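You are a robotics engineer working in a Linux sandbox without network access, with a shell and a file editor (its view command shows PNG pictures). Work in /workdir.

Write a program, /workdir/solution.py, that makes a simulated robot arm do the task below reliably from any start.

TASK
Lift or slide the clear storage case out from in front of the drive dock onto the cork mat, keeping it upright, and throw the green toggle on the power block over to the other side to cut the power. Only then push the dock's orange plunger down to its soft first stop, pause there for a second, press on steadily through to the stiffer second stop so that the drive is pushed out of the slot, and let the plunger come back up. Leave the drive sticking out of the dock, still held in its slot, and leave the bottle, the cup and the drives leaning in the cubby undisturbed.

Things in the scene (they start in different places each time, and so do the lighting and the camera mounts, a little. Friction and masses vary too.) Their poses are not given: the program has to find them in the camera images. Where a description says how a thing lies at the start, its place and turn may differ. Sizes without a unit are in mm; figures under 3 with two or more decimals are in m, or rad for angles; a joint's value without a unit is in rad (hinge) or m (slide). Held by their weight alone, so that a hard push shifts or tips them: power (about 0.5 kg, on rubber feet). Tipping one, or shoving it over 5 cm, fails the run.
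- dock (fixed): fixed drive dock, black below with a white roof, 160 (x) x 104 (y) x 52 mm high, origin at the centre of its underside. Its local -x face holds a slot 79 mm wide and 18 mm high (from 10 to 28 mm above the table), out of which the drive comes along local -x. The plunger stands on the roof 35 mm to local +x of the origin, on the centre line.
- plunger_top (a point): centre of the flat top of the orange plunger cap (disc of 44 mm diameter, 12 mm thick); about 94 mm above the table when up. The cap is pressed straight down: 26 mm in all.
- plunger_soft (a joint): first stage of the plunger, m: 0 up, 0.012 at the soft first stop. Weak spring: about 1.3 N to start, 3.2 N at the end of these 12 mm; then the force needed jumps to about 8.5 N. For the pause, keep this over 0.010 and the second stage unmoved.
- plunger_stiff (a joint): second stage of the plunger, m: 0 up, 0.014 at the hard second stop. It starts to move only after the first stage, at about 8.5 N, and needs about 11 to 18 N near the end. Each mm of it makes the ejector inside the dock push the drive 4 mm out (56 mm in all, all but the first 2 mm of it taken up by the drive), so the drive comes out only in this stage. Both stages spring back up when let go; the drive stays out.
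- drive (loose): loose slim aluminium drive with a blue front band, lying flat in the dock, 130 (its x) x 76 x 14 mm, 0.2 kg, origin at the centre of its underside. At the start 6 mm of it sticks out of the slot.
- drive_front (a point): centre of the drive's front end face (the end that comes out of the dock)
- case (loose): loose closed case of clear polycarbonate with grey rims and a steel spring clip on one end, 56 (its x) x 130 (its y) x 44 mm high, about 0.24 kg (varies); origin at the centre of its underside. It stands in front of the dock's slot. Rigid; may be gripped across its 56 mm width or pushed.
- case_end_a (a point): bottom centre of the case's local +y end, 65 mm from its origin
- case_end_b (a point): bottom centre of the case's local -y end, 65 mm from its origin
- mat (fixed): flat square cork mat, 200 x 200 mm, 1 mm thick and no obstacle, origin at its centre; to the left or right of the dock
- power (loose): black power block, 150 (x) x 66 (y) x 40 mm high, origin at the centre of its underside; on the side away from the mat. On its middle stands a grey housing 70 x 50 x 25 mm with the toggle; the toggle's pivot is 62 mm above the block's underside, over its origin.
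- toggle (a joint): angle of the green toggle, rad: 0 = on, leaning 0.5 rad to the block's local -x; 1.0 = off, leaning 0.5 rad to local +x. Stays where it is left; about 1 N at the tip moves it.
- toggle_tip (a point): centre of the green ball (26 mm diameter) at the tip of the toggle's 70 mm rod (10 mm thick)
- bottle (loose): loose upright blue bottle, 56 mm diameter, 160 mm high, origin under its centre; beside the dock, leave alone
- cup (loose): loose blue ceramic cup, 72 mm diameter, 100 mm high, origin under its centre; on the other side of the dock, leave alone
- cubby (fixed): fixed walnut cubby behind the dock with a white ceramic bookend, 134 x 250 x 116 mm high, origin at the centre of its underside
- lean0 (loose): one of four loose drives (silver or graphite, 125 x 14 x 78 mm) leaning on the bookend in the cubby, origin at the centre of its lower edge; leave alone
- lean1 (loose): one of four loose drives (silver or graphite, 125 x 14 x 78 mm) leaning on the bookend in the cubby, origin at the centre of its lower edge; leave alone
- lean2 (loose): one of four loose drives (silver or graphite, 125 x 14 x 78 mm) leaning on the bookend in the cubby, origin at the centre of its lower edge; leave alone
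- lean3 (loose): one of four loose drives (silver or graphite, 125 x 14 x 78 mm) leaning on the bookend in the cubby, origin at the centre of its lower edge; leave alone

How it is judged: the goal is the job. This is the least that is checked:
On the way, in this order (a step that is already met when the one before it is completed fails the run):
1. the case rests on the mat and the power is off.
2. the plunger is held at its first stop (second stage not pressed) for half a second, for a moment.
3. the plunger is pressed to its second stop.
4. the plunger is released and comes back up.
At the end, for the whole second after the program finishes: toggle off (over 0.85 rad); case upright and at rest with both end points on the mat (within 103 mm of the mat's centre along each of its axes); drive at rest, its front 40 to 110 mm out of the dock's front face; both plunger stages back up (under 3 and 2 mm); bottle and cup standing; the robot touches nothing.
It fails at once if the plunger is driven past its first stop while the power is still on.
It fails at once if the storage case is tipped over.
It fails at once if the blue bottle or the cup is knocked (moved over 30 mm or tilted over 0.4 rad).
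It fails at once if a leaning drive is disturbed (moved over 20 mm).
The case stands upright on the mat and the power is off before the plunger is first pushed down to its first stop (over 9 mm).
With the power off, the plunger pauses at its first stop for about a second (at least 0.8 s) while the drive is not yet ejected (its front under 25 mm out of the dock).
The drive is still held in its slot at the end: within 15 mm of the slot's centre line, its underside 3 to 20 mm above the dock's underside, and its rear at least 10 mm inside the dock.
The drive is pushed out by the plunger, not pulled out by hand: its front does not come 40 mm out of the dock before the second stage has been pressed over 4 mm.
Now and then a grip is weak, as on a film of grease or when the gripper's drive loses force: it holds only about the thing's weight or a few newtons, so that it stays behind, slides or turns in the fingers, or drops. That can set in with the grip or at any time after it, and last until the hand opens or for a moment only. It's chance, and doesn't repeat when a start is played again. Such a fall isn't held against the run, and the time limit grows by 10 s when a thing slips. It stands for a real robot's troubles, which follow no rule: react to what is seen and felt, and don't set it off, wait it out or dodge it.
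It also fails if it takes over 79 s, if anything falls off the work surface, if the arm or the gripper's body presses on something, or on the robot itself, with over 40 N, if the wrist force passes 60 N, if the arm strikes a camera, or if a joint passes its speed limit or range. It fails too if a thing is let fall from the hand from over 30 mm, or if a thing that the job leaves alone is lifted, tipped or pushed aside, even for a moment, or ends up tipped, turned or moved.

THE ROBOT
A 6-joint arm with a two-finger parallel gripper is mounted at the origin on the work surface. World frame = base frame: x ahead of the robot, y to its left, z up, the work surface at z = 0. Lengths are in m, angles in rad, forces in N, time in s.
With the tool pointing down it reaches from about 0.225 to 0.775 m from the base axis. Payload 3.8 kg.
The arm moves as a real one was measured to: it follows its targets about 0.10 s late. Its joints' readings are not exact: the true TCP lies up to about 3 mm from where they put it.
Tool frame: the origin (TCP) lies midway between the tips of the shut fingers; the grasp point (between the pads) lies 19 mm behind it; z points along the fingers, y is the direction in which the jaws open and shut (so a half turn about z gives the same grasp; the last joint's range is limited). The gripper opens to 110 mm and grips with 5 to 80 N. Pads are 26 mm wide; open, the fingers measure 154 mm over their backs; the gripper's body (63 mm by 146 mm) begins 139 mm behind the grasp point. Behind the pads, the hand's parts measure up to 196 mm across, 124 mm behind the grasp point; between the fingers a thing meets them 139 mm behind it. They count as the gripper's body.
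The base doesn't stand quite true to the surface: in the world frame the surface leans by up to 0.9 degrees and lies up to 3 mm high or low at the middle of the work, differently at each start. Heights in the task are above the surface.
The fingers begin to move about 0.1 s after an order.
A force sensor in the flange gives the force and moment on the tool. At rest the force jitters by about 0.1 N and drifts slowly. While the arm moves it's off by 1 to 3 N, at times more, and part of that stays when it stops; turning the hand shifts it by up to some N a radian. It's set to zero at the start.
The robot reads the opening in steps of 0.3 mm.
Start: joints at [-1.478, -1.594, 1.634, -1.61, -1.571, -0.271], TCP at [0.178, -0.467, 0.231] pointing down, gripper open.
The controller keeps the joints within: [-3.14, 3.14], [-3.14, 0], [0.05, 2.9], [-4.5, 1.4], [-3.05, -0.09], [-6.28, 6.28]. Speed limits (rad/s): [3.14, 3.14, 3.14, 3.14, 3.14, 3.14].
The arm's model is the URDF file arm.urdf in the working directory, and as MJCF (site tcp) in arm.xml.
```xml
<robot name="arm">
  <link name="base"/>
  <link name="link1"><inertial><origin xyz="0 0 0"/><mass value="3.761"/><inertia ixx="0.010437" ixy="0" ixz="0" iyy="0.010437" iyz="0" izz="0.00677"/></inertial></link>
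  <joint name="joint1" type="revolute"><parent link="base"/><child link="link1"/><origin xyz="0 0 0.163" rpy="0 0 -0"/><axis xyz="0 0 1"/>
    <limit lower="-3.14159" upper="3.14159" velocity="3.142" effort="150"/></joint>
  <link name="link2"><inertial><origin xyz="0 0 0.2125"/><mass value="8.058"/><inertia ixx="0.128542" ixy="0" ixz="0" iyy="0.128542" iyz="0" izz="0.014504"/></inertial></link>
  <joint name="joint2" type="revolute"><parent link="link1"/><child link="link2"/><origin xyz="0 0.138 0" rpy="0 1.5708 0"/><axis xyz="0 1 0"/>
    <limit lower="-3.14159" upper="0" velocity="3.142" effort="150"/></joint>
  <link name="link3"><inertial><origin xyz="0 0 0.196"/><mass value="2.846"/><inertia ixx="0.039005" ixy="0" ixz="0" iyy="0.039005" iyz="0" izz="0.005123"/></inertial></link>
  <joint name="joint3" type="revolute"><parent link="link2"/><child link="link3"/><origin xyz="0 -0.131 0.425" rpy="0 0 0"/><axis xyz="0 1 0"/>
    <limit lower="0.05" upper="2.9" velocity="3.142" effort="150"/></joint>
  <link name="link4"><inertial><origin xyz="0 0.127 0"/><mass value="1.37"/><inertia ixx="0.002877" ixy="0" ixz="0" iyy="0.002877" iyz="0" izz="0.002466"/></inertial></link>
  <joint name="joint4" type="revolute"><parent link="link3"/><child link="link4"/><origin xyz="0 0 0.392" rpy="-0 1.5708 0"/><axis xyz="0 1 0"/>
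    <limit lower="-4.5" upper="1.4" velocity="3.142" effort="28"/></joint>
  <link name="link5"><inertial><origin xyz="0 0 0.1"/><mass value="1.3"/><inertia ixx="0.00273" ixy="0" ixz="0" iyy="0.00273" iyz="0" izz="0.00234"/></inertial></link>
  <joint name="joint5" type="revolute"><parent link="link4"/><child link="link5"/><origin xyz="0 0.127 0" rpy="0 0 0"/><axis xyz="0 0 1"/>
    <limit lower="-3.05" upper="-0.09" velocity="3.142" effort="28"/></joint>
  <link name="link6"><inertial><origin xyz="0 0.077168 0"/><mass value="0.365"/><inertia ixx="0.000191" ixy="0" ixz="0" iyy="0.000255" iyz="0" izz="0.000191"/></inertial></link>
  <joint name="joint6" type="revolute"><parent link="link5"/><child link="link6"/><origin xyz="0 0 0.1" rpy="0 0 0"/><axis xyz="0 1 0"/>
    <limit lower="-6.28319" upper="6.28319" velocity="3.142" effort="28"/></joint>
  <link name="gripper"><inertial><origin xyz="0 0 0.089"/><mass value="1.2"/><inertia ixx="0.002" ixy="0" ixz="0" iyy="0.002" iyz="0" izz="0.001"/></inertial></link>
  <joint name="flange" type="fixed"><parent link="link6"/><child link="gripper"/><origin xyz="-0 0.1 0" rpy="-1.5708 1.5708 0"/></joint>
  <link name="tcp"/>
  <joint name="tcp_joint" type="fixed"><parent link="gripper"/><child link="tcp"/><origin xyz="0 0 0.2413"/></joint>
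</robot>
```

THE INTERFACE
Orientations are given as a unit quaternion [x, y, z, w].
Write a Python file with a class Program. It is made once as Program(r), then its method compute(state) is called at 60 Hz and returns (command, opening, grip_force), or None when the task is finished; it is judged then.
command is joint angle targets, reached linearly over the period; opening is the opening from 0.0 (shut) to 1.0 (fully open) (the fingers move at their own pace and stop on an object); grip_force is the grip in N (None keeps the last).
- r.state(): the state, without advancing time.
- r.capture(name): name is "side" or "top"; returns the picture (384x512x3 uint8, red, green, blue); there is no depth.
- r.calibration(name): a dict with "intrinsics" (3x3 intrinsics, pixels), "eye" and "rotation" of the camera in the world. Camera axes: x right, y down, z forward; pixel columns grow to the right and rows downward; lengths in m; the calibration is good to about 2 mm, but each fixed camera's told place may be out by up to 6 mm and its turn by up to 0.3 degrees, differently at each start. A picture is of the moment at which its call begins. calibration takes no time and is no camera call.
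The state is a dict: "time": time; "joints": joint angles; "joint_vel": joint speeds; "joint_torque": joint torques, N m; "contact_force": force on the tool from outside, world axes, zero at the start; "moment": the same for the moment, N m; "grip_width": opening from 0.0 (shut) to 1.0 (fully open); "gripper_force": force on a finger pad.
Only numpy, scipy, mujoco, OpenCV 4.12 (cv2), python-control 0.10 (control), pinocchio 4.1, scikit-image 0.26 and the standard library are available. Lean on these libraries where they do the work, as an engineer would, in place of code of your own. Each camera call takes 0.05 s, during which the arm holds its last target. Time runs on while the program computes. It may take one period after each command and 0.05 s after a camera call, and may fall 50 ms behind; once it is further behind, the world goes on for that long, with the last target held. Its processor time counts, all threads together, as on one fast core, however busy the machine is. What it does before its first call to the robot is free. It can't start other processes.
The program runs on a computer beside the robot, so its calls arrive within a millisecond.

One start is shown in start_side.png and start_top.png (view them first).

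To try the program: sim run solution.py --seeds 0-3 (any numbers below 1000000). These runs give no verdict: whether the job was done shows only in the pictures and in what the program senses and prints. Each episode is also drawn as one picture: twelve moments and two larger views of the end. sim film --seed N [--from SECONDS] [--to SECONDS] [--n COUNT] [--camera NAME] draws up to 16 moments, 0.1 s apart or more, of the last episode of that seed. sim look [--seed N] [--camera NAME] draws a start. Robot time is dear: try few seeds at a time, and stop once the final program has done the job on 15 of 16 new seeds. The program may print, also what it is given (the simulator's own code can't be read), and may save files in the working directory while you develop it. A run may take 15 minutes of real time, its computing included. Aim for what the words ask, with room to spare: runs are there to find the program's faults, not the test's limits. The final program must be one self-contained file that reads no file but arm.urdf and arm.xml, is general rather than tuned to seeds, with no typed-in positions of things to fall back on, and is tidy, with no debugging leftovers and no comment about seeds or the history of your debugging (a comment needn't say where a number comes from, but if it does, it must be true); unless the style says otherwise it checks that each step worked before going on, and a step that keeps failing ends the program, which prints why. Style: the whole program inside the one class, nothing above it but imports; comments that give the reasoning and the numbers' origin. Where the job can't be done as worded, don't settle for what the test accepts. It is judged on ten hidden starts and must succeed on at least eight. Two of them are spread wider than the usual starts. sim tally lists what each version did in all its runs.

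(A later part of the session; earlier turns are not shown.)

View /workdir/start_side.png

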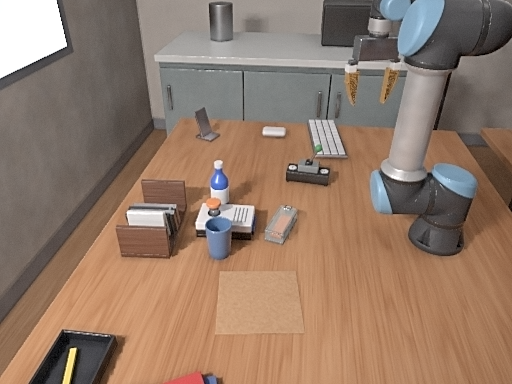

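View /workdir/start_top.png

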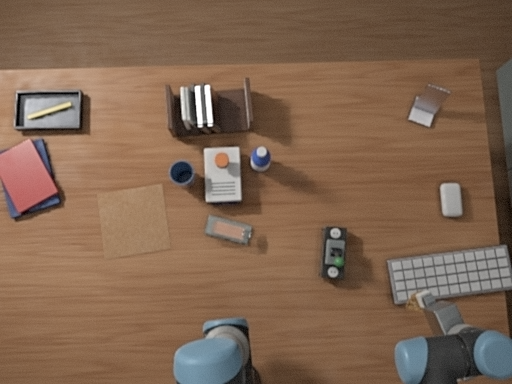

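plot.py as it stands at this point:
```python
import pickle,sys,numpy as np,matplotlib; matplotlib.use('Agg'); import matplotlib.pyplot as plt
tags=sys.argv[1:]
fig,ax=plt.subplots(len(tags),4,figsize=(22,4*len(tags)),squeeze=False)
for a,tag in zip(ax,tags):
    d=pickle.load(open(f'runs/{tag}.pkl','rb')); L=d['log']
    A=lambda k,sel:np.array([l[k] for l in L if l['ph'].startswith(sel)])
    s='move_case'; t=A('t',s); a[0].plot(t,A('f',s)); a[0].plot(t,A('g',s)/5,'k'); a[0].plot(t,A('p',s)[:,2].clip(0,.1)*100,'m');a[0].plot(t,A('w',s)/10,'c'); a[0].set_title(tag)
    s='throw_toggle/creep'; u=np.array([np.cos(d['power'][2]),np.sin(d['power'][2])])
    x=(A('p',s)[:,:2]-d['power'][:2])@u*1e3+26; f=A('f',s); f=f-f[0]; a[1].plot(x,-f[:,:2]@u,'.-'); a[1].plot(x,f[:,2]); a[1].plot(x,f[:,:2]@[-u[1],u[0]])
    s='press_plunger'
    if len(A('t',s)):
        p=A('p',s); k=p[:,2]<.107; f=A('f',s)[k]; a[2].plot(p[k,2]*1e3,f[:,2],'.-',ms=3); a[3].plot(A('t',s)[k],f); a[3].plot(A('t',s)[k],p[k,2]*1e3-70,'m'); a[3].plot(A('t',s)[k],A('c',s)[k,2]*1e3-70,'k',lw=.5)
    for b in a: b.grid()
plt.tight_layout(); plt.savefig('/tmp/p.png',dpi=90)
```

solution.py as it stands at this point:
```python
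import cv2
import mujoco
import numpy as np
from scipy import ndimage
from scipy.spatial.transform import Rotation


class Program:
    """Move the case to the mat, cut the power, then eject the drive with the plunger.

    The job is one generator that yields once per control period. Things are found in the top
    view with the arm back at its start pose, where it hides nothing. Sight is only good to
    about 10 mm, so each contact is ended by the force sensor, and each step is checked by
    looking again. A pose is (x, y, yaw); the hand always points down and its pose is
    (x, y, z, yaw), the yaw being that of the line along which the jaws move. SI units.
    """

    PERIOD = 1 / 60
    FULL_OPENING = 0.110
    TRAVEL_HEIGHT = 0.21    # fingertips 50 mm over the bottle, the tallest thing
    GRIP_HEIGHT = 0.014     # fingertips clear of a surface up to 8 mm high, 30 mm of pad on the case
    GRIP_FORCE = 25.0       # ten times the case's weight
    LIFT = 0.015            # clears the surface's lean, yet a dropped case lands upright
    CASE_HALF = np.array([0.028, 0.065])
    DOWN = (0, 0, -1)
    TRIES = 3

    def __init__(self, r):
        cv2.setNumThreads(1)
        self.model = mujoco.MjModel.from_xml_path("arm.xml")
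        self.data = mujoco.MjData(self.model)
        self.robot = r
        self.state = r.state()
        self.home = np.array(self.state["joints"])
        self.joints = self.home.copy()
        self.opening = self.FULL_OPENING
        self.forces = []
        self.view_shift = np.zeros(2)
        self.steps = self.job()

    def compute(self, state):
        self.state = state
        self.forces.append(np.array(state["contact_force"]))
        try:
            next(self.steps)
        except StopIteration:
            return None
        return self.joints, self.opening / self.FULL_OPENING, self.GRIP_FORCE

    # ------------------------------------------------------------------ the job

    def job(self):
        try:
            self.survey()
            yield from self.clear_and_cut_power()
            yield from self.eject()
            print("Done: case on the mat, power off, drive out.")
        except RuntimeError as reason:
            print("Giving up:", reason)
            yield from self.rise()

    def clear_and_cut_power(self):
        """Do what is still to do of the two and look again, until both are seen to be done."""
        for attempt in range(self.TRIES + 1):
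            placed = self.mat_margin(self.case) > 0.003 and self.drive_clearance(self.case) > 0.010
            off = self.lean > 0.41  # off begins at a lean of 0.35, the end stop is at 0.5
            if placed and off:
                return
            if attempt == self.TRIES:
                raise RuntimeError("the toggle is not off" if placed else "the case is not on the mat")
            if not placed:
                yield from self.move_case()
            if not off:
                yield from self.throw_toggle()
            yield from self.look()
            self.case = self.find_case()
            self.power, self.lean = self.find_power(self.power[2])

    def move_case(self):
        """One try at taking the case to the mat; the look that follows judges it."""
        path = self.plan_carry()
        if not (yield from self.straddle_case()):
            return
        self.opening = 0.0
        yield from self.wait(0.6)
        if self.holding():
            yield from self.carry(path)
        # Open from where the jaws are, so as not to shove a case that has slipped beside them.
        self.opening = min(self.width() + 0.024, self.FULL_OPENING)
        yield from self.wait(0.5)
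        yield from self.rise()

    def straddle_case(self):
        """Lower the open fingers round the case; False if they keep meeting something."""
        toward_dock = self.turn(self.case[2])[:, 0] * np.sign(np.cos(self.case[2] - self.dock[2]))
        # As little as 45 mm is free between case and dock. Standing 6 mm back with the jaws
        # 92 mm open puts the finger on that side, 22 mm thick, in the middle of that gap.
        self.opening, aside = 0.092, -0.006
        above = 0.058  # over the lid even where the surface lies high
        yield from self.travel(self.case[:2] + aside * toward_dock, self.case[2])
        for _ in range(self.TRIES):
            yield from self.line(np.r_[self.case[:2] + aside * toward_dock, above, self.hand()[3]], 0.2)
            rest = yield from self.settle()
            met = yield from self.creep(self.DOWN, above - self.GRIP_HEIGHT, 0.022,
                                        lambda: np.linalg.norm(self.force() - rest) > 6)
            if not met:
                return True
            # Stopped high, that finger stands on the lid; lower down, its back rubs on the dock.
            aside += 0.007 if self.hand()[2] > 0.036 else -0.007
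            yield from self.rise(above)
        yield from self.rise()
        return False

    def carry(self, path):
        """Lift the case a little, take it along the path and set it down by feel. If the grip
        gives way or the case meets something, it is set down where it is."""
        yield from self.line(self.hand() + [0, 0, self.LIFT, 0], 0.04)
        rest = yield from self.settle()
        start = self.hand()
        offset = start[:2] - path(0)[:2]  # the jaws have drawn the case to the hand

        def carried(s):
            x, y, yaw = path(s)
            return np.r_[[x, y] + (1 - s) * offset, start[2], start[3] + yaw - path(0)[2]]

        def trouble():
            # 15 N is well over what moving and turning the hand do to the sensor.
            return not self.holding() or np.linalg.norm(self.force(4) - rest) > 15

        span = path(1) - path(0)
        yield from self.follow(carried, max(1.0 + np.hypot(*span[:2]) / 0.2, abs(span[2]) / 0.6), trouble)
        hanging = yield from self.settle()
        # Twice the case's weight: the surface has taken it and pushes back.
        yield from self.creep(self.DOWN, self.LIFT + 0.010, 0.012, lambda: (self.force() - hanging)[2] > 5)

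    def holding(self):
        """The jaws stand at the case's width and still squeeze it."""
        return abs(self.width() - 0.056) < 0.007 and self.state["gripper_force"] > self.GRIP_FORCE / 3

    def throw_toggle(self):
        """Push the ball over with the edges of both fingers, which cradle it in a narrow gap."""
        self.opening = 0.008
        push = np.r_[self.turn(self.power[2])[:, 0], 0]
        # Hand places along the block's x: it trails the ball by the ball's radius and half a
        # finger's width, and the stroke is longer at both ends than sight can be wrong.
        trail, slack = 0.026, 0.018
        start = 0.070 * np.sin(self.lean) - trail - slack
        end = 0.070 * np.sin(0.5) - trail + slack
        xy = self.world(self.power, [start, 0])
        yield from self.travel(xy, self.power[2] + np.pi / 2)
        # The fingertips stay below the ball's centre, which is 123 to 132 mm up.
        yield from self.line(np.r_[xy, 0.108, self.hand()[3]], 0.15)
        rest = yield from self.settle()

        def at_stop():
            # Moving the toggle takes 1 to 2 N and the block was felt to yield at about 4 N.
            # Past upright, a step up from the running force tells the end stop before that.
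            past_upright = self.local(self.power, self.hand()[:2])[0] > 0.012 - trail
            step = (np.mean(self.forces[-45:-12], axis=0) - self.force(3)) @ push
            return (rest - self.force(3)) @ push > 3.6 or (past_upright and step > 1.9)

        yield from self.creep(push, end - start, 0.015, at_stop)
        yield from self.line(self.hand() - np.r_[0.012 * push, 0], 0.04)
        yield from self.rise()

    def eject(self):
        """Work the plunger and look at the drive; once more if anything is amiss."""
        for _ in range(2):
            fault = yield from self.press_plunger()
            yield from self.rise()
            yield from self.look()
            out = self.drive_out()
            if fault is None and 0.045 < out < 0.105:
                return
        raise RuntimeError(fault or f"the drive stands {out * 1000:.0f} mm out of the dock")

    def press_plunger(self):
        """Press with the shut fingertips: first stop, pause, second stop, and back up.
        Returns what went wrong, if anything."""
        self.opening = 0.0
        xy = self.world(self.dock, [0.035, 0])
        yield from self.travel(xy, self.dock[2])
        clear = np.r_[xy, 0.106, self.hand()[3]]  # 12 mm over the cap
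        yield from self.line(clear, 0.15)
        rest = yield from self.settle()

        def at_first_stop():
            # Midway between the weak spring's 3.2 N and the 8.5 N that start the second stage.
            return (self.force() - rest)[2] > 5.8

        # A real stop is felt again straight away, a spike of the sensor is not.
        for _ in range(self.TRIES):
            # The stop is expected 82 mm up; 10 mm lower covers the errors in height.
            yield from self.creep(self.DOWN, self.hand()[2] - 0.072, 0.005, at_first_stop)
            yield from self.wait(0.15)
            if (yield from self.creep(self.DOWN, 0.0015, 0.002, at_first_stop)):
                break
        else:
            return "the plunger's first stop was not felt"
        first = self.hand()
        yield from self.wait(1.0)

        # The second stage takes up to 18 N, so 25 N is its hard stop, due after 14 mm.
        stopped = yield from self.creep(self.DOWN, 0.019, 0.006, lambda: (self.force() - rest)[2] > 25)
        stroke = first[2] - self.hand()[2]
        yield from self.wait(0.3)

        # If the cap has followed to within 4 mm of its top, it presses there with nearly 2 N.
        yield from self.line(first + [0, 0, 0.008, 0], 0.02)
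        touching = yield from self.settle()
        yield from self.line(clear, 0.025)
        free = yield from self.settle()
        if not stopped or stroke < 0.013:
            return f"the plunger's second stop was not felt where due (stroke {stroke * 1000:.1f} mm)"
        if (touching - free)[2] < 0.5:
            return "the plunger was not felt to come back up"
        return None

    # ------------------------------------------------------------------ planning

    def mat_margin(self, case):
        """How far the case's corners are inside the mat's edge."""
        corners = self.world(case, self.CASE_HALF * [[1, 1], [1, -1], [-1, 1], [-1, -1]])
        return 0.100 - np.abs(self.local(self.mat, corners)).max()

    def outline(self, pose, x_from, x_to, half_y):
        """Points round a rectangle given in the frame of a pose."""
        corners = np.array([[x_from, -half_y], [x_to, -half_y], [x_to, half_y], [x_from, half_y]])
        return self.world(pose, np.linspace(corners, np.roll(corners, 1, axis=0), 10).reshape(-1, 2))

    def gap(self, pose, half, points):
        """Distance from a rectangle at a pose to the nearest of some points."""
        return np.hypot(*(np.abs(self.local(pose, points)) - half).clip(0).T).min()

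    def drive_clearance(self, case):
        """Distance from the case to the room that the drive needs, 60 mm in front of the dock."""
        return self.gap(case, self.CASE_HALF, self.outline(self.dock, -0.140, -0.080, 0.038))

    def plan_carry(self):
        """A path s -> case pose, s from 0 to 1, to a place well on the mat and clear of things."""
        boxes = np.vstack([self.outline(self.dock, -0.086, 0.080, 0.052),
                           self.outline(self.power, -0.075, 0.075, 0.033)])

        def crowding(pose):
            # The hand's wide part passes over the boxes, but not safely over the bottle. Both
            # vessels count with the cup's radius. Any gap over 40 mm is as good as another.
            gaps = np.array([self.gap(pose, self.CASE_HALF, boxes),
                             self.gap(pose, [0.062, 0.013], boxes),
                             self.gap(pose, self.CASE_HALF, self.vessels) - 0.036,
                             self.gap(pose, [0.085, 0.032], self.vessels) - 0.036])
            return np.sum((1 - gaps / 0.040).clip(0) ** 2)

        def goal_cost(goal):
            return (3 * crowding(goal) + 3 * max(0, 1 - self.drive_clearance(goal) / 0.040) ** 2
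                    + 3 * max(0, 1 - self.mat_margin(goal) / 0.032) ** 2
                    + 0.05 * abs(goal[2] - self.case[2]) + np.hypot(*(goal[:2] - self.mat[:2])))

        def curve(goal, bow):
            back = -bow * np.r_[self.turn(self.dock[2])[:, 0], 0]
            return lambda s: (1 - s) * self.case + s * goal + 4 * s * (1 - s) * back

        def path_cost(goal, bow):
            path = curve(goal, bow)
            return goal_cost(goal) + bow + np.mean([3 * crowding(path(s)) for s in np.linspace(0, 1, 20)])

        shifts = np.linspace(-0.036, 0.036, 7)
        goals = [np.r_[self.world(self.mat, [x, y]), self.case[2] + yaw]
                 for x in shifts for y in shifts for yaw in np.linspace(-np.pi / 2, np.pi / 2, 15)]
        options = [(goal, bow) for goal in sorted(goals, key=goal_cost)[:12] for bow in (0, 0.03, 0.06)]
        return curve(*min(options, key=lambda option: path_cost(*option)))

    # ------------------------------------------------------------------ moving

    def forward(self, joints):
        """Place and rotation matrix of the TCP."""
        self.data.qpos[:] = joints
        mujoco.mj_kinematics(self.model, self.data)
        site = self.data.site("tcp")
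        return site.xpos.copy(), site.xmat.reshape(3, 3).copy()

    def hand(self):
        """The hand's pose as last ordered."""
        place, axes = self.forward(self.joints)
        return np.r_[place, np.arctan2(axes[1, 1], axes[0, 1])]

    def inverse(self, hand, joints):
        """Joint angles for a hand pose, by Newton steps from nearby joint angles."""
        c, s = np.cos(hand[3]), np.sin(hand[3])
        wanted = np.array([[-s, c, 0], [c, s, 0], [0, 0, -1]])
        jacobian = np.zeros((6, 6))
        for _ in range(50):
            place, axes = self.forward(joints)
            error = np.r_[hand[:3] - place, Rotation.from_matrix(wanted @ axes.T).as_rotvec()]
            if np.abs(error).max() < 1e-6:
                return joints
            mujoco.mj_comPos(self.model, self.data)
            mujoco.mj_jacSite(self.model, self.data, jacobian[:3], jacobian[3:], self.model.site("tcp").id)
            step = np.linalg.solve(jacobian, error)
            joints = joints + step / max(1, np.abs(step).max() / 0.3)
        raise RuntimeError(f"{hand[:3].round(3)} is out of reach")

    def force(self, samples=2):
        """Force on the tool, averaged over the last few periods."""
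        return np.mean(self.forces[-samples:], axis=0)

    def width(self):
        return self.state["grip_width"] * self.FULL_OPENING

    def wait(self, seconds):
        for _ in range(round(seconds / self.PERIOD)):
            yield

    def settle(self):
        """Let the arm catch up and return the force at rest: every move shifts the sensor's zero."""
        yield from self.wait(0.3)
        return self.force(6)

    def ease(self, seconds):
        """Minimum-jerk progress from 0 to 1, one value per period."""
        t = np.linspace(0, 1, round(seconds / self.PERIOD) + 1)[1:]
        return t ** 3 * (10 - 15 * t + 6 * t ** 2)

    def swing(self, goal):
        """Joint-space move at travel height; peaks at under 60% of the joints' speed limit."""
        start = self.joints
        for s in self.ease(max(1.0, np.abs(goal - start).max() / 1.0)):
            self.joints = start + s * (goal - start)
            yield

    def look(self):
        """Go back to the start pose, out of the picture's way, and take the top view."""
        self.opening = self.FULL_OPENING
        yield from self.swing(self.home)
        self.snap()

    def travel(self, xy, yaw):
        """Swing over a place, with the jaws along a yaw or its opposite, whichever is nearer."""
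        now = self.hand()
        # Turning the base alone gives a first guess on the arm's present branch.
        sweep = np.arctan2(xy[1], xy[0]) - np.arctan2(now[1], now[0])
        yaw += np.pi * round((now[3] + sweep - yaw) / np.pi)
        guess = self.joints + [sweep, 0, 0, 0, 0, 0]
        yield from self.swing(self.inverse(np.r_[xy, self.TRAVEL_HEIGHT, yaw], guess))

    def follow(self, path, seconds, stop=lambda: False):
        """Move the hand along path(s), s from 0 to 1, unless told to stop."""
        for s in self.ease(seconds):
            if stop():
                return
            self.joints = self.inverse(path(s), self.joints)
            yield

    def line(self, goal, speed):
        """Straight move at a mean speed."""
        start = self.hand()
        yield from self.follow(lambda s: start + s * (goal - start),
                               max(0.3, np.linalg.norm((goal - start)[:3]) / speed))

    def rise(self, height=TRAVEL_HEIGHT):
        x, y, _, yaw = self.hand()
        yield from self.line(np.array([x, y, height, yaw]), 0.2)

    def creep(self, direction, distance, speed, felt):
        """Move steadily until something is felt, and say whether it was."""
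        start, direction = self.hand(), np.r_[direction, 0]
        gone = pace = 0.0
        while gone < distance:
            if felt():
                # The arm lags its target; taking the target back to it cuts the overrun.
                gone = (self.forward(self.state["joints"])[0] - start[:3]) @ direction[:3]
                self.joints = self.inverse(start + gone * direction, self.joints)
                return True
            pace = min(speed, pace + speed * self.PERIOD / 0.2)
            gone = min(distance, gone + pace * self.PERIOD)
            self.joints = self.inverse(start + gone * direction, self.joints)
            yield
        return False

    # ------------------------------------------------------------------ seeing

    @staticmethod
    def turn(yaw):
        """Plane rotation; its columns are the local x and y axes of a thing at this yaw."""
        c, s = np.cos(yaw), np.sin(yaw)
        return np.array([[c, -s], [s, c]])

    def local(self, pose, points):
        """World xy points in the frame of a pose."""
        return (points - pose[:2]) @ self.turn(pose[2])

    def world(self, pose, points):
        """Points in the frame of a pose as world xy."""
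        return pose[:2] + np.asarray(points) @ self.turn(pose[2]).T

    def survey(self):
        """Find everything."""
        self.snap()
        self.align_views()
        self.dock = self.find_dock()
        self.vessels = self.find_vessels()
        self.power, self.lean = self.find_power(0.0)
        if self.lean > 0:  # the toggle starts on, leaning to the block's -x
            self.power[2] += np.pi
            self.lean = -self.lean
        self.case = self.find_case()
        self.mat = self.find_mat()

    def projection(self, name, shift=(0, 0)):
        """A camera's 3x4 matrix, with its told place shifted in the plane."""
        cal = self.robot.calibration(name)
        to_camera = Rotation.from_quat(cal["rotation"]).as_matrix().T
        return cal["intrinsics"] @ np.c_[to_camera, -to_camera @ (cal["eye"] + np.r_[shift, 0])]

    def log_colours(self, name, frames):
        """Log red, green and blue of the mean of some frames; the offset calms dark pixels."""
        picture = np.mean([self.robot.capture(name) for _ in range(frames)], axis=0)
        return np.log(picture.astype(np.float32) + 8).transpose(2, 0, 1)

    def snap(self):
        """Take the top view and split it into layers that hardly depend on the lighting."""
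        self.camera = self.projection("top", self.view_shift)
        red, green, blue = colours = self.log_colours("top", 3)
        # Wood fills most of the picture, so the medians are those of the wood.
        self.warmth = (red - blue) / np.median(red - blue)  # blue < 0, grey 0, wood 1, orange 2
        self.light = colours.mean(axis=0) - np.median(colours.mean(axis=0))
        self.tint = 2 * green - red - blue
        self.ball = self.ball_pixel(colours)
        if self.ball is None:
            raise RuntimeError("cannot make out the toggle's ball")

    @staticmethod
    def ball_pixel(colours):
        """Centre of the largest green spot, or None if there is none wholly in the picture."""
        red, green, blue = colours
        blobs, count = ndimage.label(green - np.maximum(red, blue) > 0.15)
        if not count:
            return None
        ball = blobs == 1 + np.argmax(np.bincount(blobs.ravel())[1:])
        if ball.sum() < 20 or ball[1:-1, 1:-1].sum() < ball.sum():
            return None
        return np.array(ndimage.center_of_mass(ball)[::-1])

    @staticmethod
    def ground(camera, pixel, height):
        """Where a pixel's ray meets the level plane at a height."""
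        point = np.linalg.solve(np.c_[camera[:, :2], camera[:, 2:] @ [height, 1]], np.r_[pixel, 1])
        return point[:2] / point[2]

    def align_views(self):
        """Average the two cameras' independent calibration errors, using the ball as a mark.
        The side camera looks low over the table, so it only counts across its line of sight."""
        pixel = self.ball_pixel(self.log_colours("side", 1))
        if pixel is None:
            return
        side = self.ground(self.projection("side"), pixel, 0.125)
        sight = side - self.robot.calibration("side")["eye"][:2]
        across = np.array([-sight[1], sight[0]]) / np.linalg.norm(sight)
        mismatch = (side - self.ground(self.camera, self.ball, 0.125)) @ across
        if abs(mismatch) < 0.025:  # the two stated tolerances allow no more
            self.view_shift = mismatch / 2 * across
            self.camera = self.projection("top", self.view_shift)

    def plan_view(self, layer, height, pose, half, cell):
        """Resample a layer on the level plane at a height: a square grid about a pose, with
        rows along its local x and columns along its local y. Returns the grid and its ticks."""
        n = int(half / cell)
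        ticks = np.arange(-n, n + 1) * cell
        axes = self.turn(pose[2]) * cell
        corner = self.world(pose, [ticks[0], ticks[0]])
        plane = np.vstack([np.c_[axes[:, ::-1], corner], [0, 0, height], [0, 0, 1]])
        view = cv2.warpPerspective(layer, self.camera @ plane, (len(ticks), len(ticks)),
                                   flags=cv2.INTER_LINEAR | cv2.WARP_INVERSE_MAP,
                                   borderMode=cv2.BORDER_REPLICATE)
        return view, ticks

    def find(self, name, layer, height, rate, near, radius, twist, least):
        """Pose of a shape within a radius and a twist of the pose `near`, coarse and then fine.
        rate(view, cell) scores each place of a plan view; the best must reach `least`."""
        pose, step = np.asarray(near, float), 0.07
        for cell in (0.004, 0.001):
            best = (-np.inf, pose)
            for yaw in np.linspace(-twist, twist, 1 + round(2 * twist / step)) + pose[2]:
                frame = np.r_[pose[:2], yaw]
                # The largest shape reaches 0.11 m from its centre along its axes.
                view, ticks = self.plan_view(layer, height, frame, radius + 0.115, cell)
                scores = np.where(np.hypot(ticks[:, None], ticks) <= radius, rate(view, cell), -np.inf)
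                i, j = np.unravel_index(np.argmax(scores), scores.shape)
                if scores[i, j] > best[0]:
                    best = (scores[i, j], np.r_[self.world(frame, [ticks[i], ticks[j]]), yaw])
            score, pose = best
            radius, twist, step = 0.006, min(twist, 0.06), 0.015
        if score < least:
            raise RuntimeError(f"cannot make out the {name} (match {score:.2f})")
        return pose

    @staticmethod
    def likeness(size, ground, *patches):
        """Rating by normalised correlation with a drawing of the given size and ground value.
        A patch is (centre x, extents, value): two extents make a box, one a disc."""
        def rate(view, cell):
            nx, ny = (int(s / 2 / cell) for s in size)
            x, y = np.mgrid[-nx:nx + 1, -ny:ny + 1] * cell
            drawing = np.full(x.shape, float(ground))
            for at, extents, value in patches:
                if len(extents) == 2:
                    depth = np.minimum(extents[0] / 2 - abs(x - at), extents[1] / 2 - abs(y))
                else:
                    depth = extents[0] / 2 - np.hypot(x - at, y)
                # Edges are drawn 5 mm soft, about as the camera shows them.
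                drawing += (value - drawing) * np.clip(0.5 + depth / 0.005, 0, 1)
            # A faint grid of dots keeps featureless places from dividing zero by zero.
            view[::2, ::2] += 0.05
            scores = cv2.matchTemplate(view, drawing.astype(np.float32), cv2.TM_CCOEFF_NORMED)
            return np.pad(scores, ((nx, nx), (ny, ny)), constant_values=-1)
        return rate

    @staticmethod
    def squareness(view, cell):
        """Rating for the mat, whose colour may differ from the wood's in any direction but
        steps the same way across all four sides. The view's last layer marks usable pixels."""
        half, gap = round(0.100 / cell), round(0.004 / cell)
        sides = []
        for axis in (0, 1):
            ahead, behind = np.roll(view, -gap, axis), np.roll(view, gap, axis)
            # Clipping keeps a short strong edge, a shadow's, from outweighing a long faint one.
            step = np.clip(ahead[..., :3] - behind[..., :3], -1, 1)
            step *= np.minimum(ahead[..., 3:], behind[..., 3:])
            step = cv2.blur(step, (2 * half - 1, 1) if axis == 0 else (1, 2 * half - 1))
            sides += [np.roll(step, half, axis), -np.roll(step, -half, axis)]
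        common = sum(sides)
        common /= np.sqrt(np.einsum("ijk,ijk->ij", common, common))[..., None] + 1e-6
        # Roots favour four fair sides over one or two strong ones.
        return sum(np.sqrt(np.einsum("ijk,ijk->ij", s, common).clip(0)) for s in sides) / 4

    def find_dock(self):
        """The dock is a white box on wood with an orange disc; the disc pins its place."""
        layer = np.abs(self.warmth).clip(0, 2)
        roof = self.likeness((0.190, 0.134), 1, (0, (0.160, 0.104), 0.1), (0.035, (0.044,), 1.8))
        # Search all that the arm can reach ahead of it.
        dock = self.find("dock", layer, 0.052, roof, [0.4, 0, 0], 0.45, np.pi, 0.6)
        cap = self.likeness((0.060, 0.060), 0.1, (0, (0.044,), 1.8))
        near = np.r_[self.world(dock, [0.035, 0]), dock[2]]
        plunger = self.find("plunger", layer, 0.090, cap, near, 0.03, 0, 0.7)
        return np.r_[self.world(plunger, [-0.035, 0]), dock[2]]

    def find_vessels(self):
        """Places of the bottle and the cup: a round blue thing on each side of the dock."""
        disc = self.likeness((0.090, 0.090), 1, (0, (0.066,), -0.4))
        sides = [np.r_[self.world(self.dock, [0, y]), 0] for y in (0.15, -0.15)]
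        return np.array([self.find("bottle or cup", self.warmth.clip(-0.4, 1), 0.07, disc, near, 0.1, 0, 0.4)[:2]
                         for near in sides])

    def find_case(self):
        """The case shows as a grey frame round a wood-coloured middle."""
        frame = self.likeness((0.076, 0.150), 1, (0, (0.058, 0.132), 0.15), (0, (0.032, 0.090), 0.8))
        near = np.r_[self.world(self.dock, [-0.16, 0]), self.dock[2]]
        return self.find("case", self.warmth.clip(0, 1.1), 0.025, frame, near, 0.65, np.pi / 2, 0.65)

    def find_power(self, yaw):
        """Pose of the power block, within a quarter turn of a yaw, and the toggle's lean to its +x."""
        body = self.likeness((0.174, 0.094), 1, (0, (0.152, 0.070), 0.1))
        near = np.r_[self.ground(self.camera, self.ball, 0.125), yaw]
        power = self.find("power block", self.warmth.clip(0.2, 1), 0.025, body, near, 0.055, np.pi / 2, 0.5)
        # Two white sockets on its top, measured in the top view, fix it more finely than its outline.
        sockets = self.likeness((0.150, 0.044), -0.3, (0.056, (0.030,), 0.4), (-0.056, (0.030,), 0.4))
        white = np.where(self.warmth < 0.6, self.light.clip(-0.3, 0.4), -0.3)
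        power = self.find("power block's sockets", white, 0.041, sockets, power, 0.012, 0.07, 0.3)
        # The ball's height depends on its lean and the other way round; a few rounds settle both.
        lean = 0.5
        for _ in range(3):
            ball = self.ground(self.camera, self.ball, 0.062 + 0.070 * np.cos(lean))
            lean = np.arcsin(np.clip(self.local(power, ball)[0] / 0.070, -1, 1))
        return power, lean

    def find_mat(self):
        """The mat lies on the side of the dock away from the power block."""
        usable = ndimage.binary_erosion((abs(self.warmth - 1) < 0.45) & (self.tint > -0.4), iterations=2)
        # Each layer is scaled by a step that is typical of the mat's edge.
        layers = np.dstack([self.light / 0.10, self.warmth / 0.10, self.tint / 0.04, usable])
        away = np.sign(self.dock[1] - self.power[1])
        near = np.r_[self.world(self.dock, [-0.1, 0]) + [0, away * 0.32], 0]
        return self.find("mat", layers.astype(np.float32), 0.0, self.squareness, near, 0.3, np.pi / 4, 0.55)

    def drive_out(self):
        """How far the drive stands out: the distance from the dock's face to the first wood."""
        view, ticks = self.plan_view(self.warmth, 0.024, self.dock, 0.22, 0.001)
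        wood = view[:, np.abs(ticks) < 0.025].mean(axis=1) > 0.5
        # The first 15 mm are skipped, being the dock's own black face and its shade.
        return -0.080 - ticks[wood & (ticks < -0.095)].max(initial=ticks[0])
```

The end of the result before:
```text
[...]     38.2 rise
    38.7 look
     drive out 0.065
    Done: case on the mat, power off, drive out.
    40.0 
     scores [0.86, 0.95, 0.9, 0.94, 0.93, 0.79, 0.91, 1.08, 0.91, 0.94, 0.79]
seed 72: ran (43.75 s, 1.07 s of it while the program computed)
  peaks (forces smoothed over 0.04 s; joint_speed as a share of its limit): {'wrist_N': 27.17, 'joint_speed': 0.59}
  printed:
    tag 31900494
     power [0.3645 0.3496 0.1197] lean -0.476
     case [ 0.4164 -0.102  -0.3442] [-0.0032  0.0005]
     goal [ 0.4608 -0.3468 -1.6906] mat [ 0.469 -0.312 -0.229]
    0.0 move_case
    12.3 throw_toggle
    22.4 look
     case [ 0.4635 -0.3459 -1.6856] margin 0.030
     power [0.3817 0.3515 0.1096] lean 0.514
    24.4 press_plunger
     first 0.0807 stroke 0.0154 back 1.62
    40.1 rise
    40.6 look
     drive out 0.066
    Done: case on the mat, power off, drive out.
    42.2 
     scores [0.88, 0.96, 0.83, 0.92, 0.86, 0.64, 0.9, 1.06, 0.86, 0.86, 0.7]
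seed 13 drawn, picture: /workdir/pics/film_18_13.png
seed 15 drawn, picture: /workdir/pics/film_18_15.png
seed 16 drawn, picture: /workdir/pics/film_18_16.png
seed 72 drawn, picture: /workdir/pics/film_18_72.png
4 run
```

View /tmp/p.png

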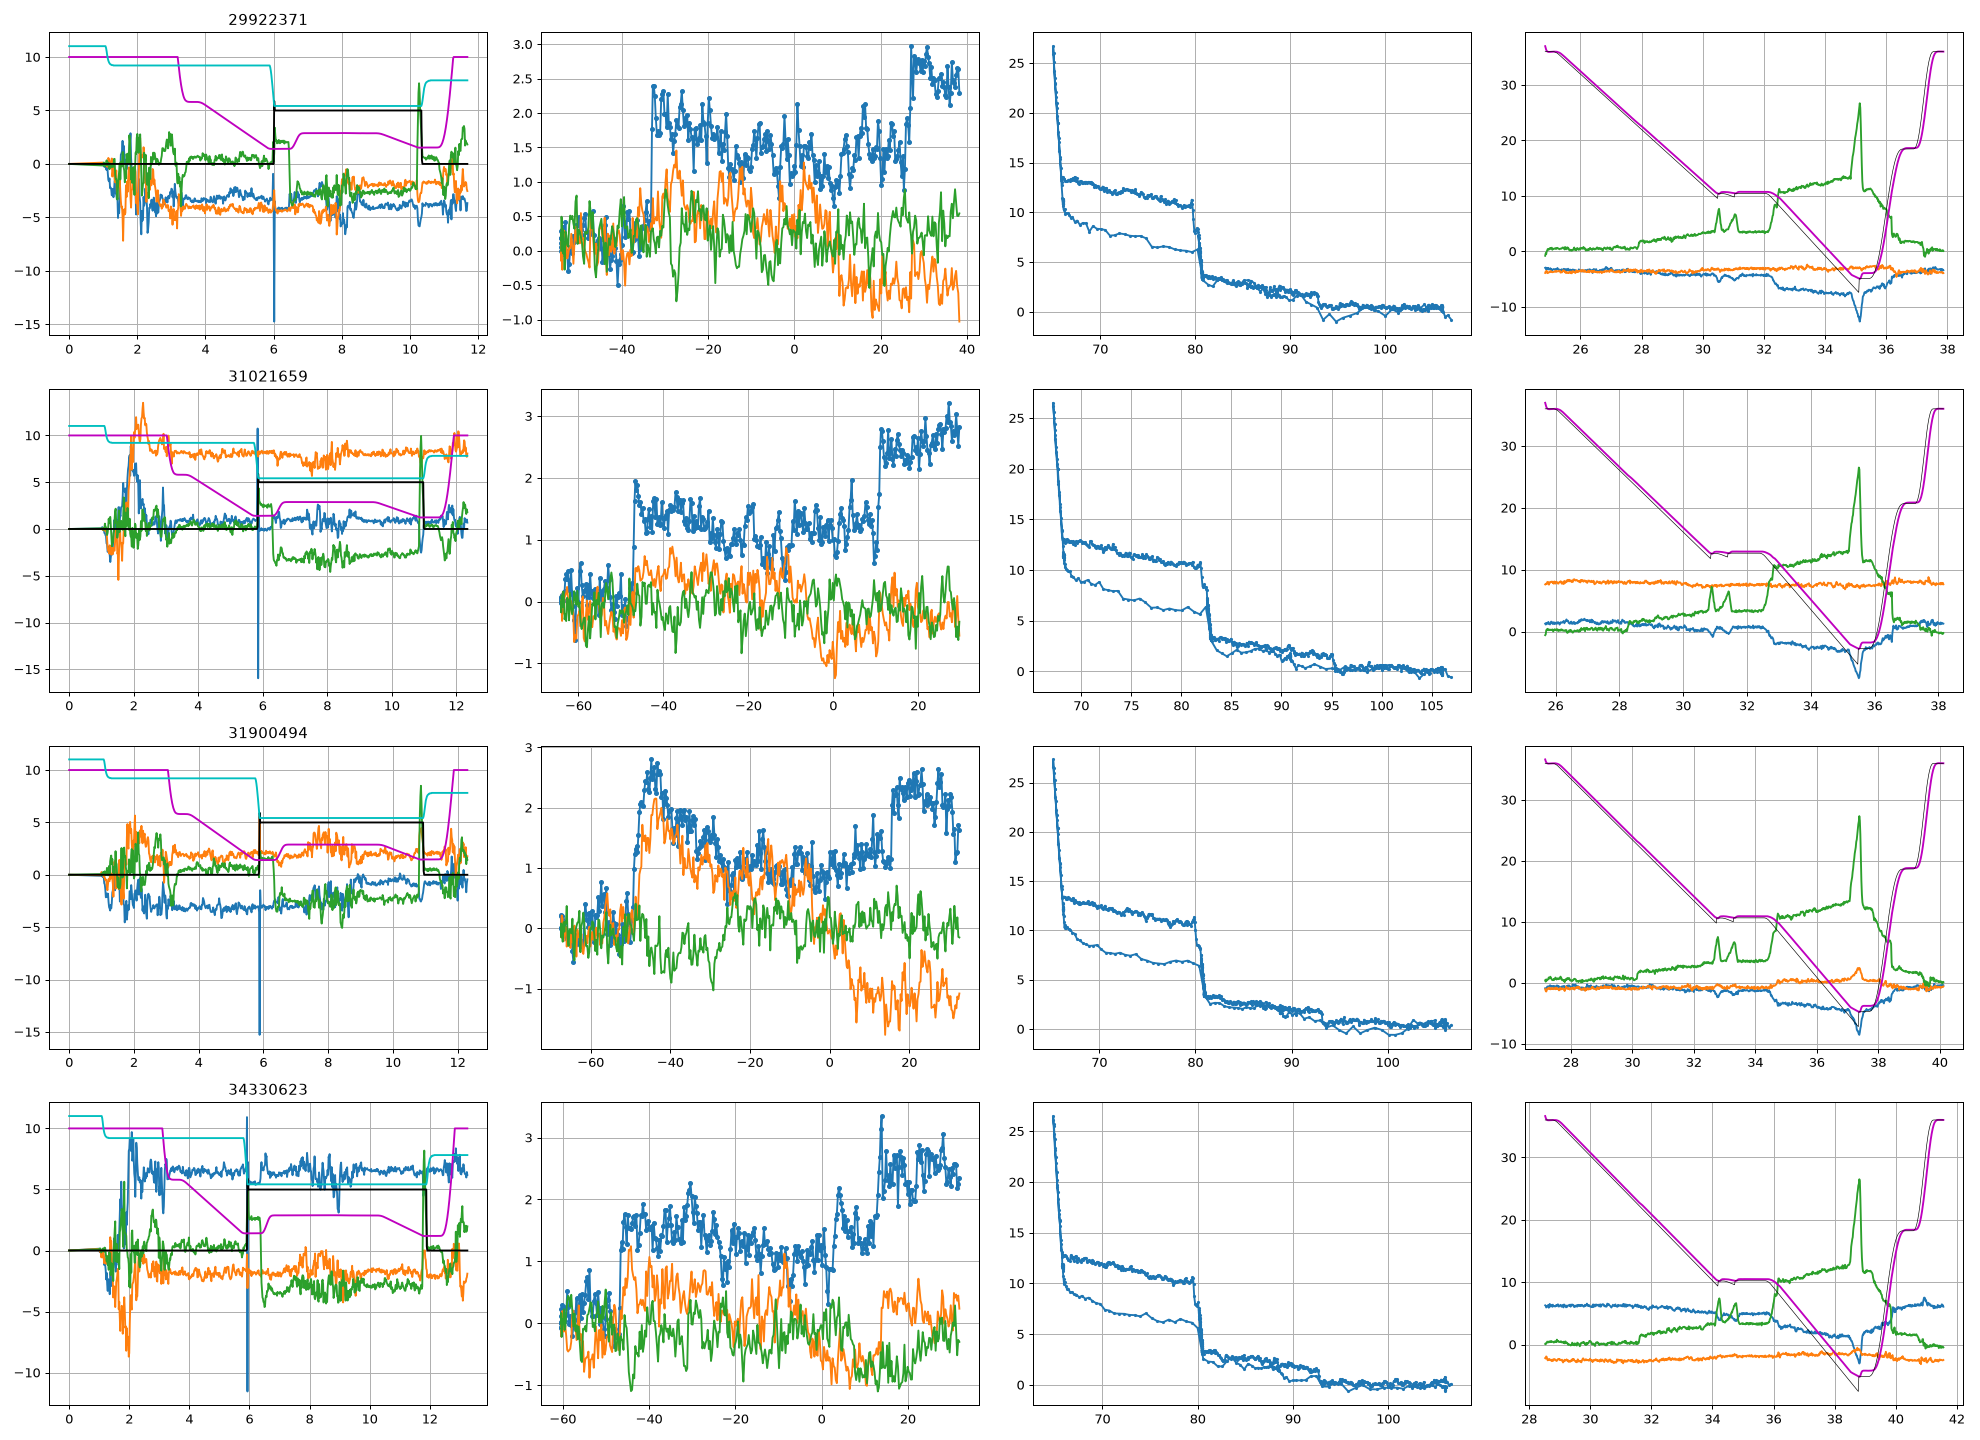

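```bash
cd /workdir; python3 - <<'E'
s=open('solution.py').read()
a=s.index("    def throw_toggle"); b=s.index("    def eject")
s=s[:a]+'''    def throw_toggle(self):
        """Push the ball over with the edges of both fingers, which cradle it in a narrow gap.

        The block can slide at 2.5 N, hardly more than the toggle takes, so the end stop cannot
        be told by force. The first touch can, and the seen lean says how far it is from there.
        """
        self.opening = 0.008
        push = np.r_[self.turn(self.power[2])[:, 0], 0]
        trail = 0.026  # hand to ball's centre: the ball's radius and half a finger's width
        slack = 0.018  # more than sight can be wrong
        throw = 0.070 * (np.sin(0.5) - np.sin(self.lean))
        xy = self.world(self.power, [0.070 * np.sin(self.lean) - trail - slack, 0])
        yield from self.travel(xy, self.power[2] + np.pi / 2)
        # The fingertips stay below the ball's centre, which is 123 to 132 mm up.
        yield from self.line(np.r_[xy, 0.108, self.hand()[3]], 0.15)
        rest = yield from self.settle()
        start, trace = self.measured_place(), []

        def thrown():
            gone, resistance = (self.measured_place() - start) @ push, (rest - self.force(1)) @ push
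            if gone < 2 * slack:
                trace.append((gone, resistance))
            touch, n = slack, 12
            if len(trace) > 2 * n:
                # The touch is the largest step in force, taken between means over 3 mm.
                places, forces = np.transpose(trace)
                steps = np.convolve(forces, np.repeat([1 / n, -1 / n], n), "valid")
                if steps.max() > 0.7:
                    touch = places[steps.argmax() + n]
            return gone > touch + throw + 0.001 or resistance > 7

        yield from self.creep(push, 2 * slack + throw, 0.015, thrown)
        yield from self.line(self.hand() - np.r_[0.012 * push, 0], 0.04)
        yield from self.rise()

'''+s[b:]
s=s.replace("""        self.opening = 0.0
        yield from self.wait(0.6)
        if self.holding""","""        # Close gently, since one finger arrives first and slides the case to the middle.
        for self.opening in np.linspace(self.opening, 0.048, 36):
            yield
        self.opening = 0.0
        yield from self.wait(0.4)
        if self.holding""")
s=s.replace("(self.forward(self.state[\"joints\"])[0] - start[:3])","(self.measured_place() - start[:3])")
s=s.replace("""    def inverse(self""","""    def measured_place(self):
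        \"\"\"Where the joint readings put the TCP.\"\"\"
        return self.forward(self.state["joints"])[0]

    def inverse(self""")
s=s.replace("""            if fault is None and 0.045 < out < 0.105:""","""            # The full stroke leaves it 60 mm out; the picture's blur adds about 5 mm.
            if fault is None and 0.052 < out < 0.105:""")
s=s.replace("""        for self.opening in np.linspace(self.opening, 0.048, 36):
            yield
""","""        for opening in np.linspace(self.opening, 0.048, 36):
            self.opening = opening
            yield
""")
open('solution.py','w').write(s)
E
sh mkdev.sh; rm runs/*; sim run dev.py --seeds 16,58,64,67; python3 plot.py $(ls runs | sed 's/.pkl//')
```

View /tmp/p.png

```bash
cd /workdir; for s in $(seq 73 216); do sim look --seed $s --camera top > /tmp/o; mv $(cut -d' ' -f2 /tmp/o) looks/top_$s.png; cp looks/side_13.png looks/side_$s.png; done; python3 tv.py 73 216
```

```text
seed 16: ran (58.93 s, 1.06 s of it while the program computed)
  peaks (forces smoothed over 0.04 s; joint_speed as a share of its limit): {'wrist_N': 24.25, 'joint_speed': 0.59}
  printed:
    tag 31021659
     power [ 0.3597 -0.3872  0.0897] lean -0.380
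     case [0.4462 0.0805 0.0447] [ 0.0054 -0.0004]
     goal [0.4568 0.3081 0.0447] mat [ 0.457  0.308 -0.184]
    0.0 move_case
    12.8 throw_toggle
    21.6 look
     case [0.4588 0.3071 0.0199] margin 0.030
     power [ 0.363  -0.3871  0.0946] lean 0.523
    22.6 press_plunger
     first 0.0820 stroke 0.0190 back 1.78
    38.1 rise
    38.7 look
     drive out 0.065
    40.0 press_plunger
     first 0.0820 stroke 0.0190 back 1.94
    55.3 rise
    55.8 look
     drive out 0.065
    Giving up: the plunger's second stop was not felt where due (stroke 19.0 mm)
    57.2 line
    57.6 
     scores [0.86, 0.95, 0.9, 0.94, 0.93, 0.79, 0.91, 1.08, 0.91, 0.93, 0.79]
seed 58: ran (41.18 s, 1.1 s of it while the program computed)
  peaks (forces smoothed over 0.04 s; joint_speed as a share of its limit): {'wrist_N': 26.71, 'joint_speed': 0.6}
  printed:
    tag 31858122
     power [ 0.534  -0.2421 -0.1595] lean -0.443
     case [ 0.4403  0.1966 -0.3292] [0.0005 0.    ]
     goal [ 0.4329  0.3135 -0.3292] mat [ 0.433  0.314 -0.173]
    0.0 move_case
    12.2 throw_toggle
    20.6 look
     case [ 0.4341  0.3133 -0.3442] margin 0.031
     power [ 0.5342 -0.242  -0.1546] lean 0.516
    21.6 press_plunger
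     first 0.0788 stroke 0.0154 back 1.79
    37.7 rise
    38.2 look
     drive out 0.065
    Done: case on the mat, power off, drive out.
    39.7 
     scores [0.88, 0.94, 0.86, 0.88, 0.87, 0.8, 0.9, 1.05, 0.92, 0.86, 0.78]
seed 64: ran (43.35 s, 1.13 s of it while the program computed)
  peaks (forces smoothed over 0.04 s; joint_speed as a share of its limit): {'wrist_N': 27.29, 'joint_speed': 0.6}
  printed:
    tag 34194897
     power [0.5469 0.3978 0.5934] lean -0.416
     case [ 0.4432 -0.0468 -0.0747] [-0.0058 -0.0008]
     goal [ 0.434  -0.3052  0.1497] mat [ 0.434 -0.305  0.184]
    0.0 move_case
    12.9 throw_toggle
    21.6 look
     case [ 0.4355 -0.3041  0.1497] margin 0.033
     power [0.5477 0.3949 0.5335] lean 0.523
    23.5 press_plunger
     first 0.0771 stroke 0.0154 back 1.66
    39.9 rise
    40.4 look
     drive out 0.067
    Done: case on the mat, power off, drive out.
    41.9 
     scores [0.87, 0.95, 0.84, 0.94, 0.89, 0.56, 0.91, 1.15, 0.9, 0.89, 0.57]
seed 67: ran (42.87 s, 1.08 s of it while the program computed)
  peaks (forces smoothed over 0.04 s; joint_speed as a share of its limit): {'wrist_N': 27.01, 'joint_speed': 0.59}
  printed:
    tag 32349022
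     power [ 0.4257 -0.2684 -0.0199] lean -0.506
     case [ 0.4164 -0.1075 -0.4688] [-0.0036  0.0001]
     goal [ 0.4504  0.3095 -0.2444] mat [ 0.45   0.309 -0.158]
    0.0 move_case
    13.3 throw_toggle
    22.6 look
     case [ 0.4479  0.3129 -0.2593] margin 0.030
     power [ 0.4279 -0.2686 -0.015 ] lean 0.493
    23.6 press_plunger
     first 0.0801 stroke 0.0153 back 1.52
    39.3 rise
    39.9 look
     drive out 0.066
    Done: case on the mat, power off, drive out.
    41.4 
     scores [0.86, 0.95, 0.95, 0.83, 0.92, 0.73, 0.93, 1.05, 0.92, 0.92, 0.69]
seed 16 drawn, picture: /workdir/pics/film_22_16.png
seed 58 drawn, picture: /workdir/pics/film_22_58.png
seed 64 drawn, picture: /workdir/pics/film_22_64.png
seed 67 drawn, picture: /workdir/pics/film_22_67.png
4 run
```

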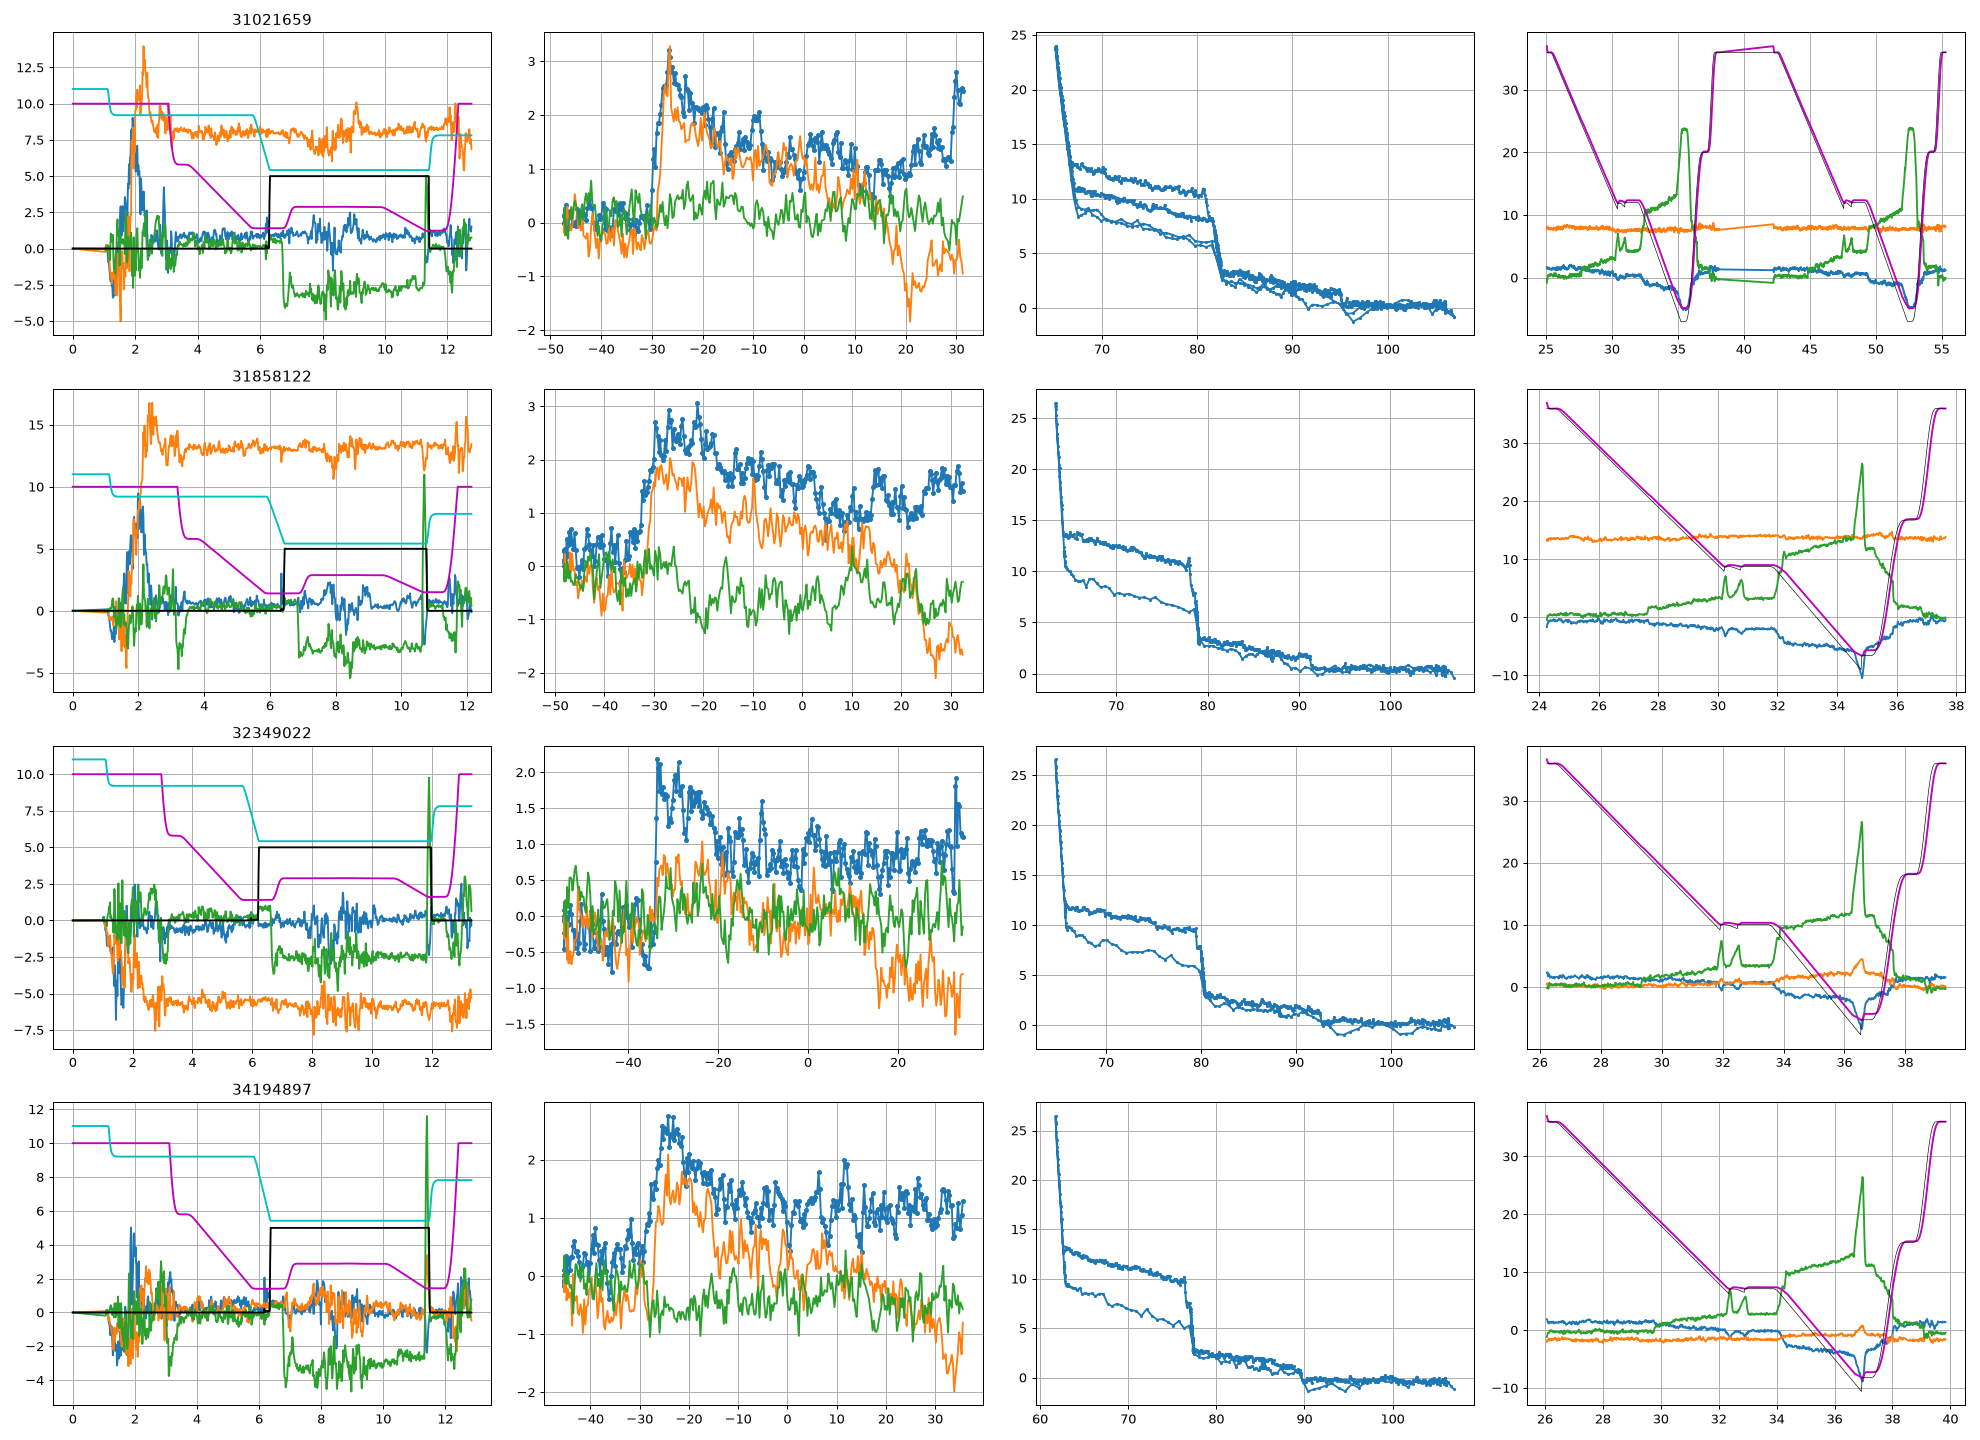

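```text
116 FAIL cannot make out the toggle's ball
     dock min 0.82 (95) med 0.86 max 0.91 (173)
  plunger min 0.94 (89) med 0.95 max 0.96 (76)
       v1 min 0.82 (208) med 0.92 max 0.96 (73)
       v2 min 0.76 (73) med 0.90 max 0.96 (91)
    power min 0.85 (151) med 0.92 max 0.96 (74)
  sockets min 0.53 (94) med 0.73 max 0.94 (207)
     case min 0.89 (74) med 0.91 max 0.93 (80)
      mat min 0.86 (137) med 1.19 max 1.31 (178)
     lean min -0.54 (187) med -0.44 max -0.34 (194)
      lat min -4.10 (215) med -0.12 max 3.68 (133)
   g_case min 18.59 (165) med 36.83 max 52.50 (189)
 g_finger min 15.14 (153) med 24.56 max 31.74 (79)
   g_vess min 17.38 (205) med 106.15 max 144.39 (152)
   g_hand min 26.70 (208) med 79.01 max 107.86 (148)
   margin min 10.77 (205) med 31.94 max 35.00 (117)
    drive min 45.32 (141) med 199.42 max 369.67 (176)
     dyaw min -1.35 (205) med 0.00 max 1.35 (133)
      out min 16.00 (73) med 16.00 max 16.00 (73)
  tsurvey min 0.58 (89) med 0.67 max 0.77 (209)
    tplan min 0.10 (79) med 0.11 max 0.14 (209)
```

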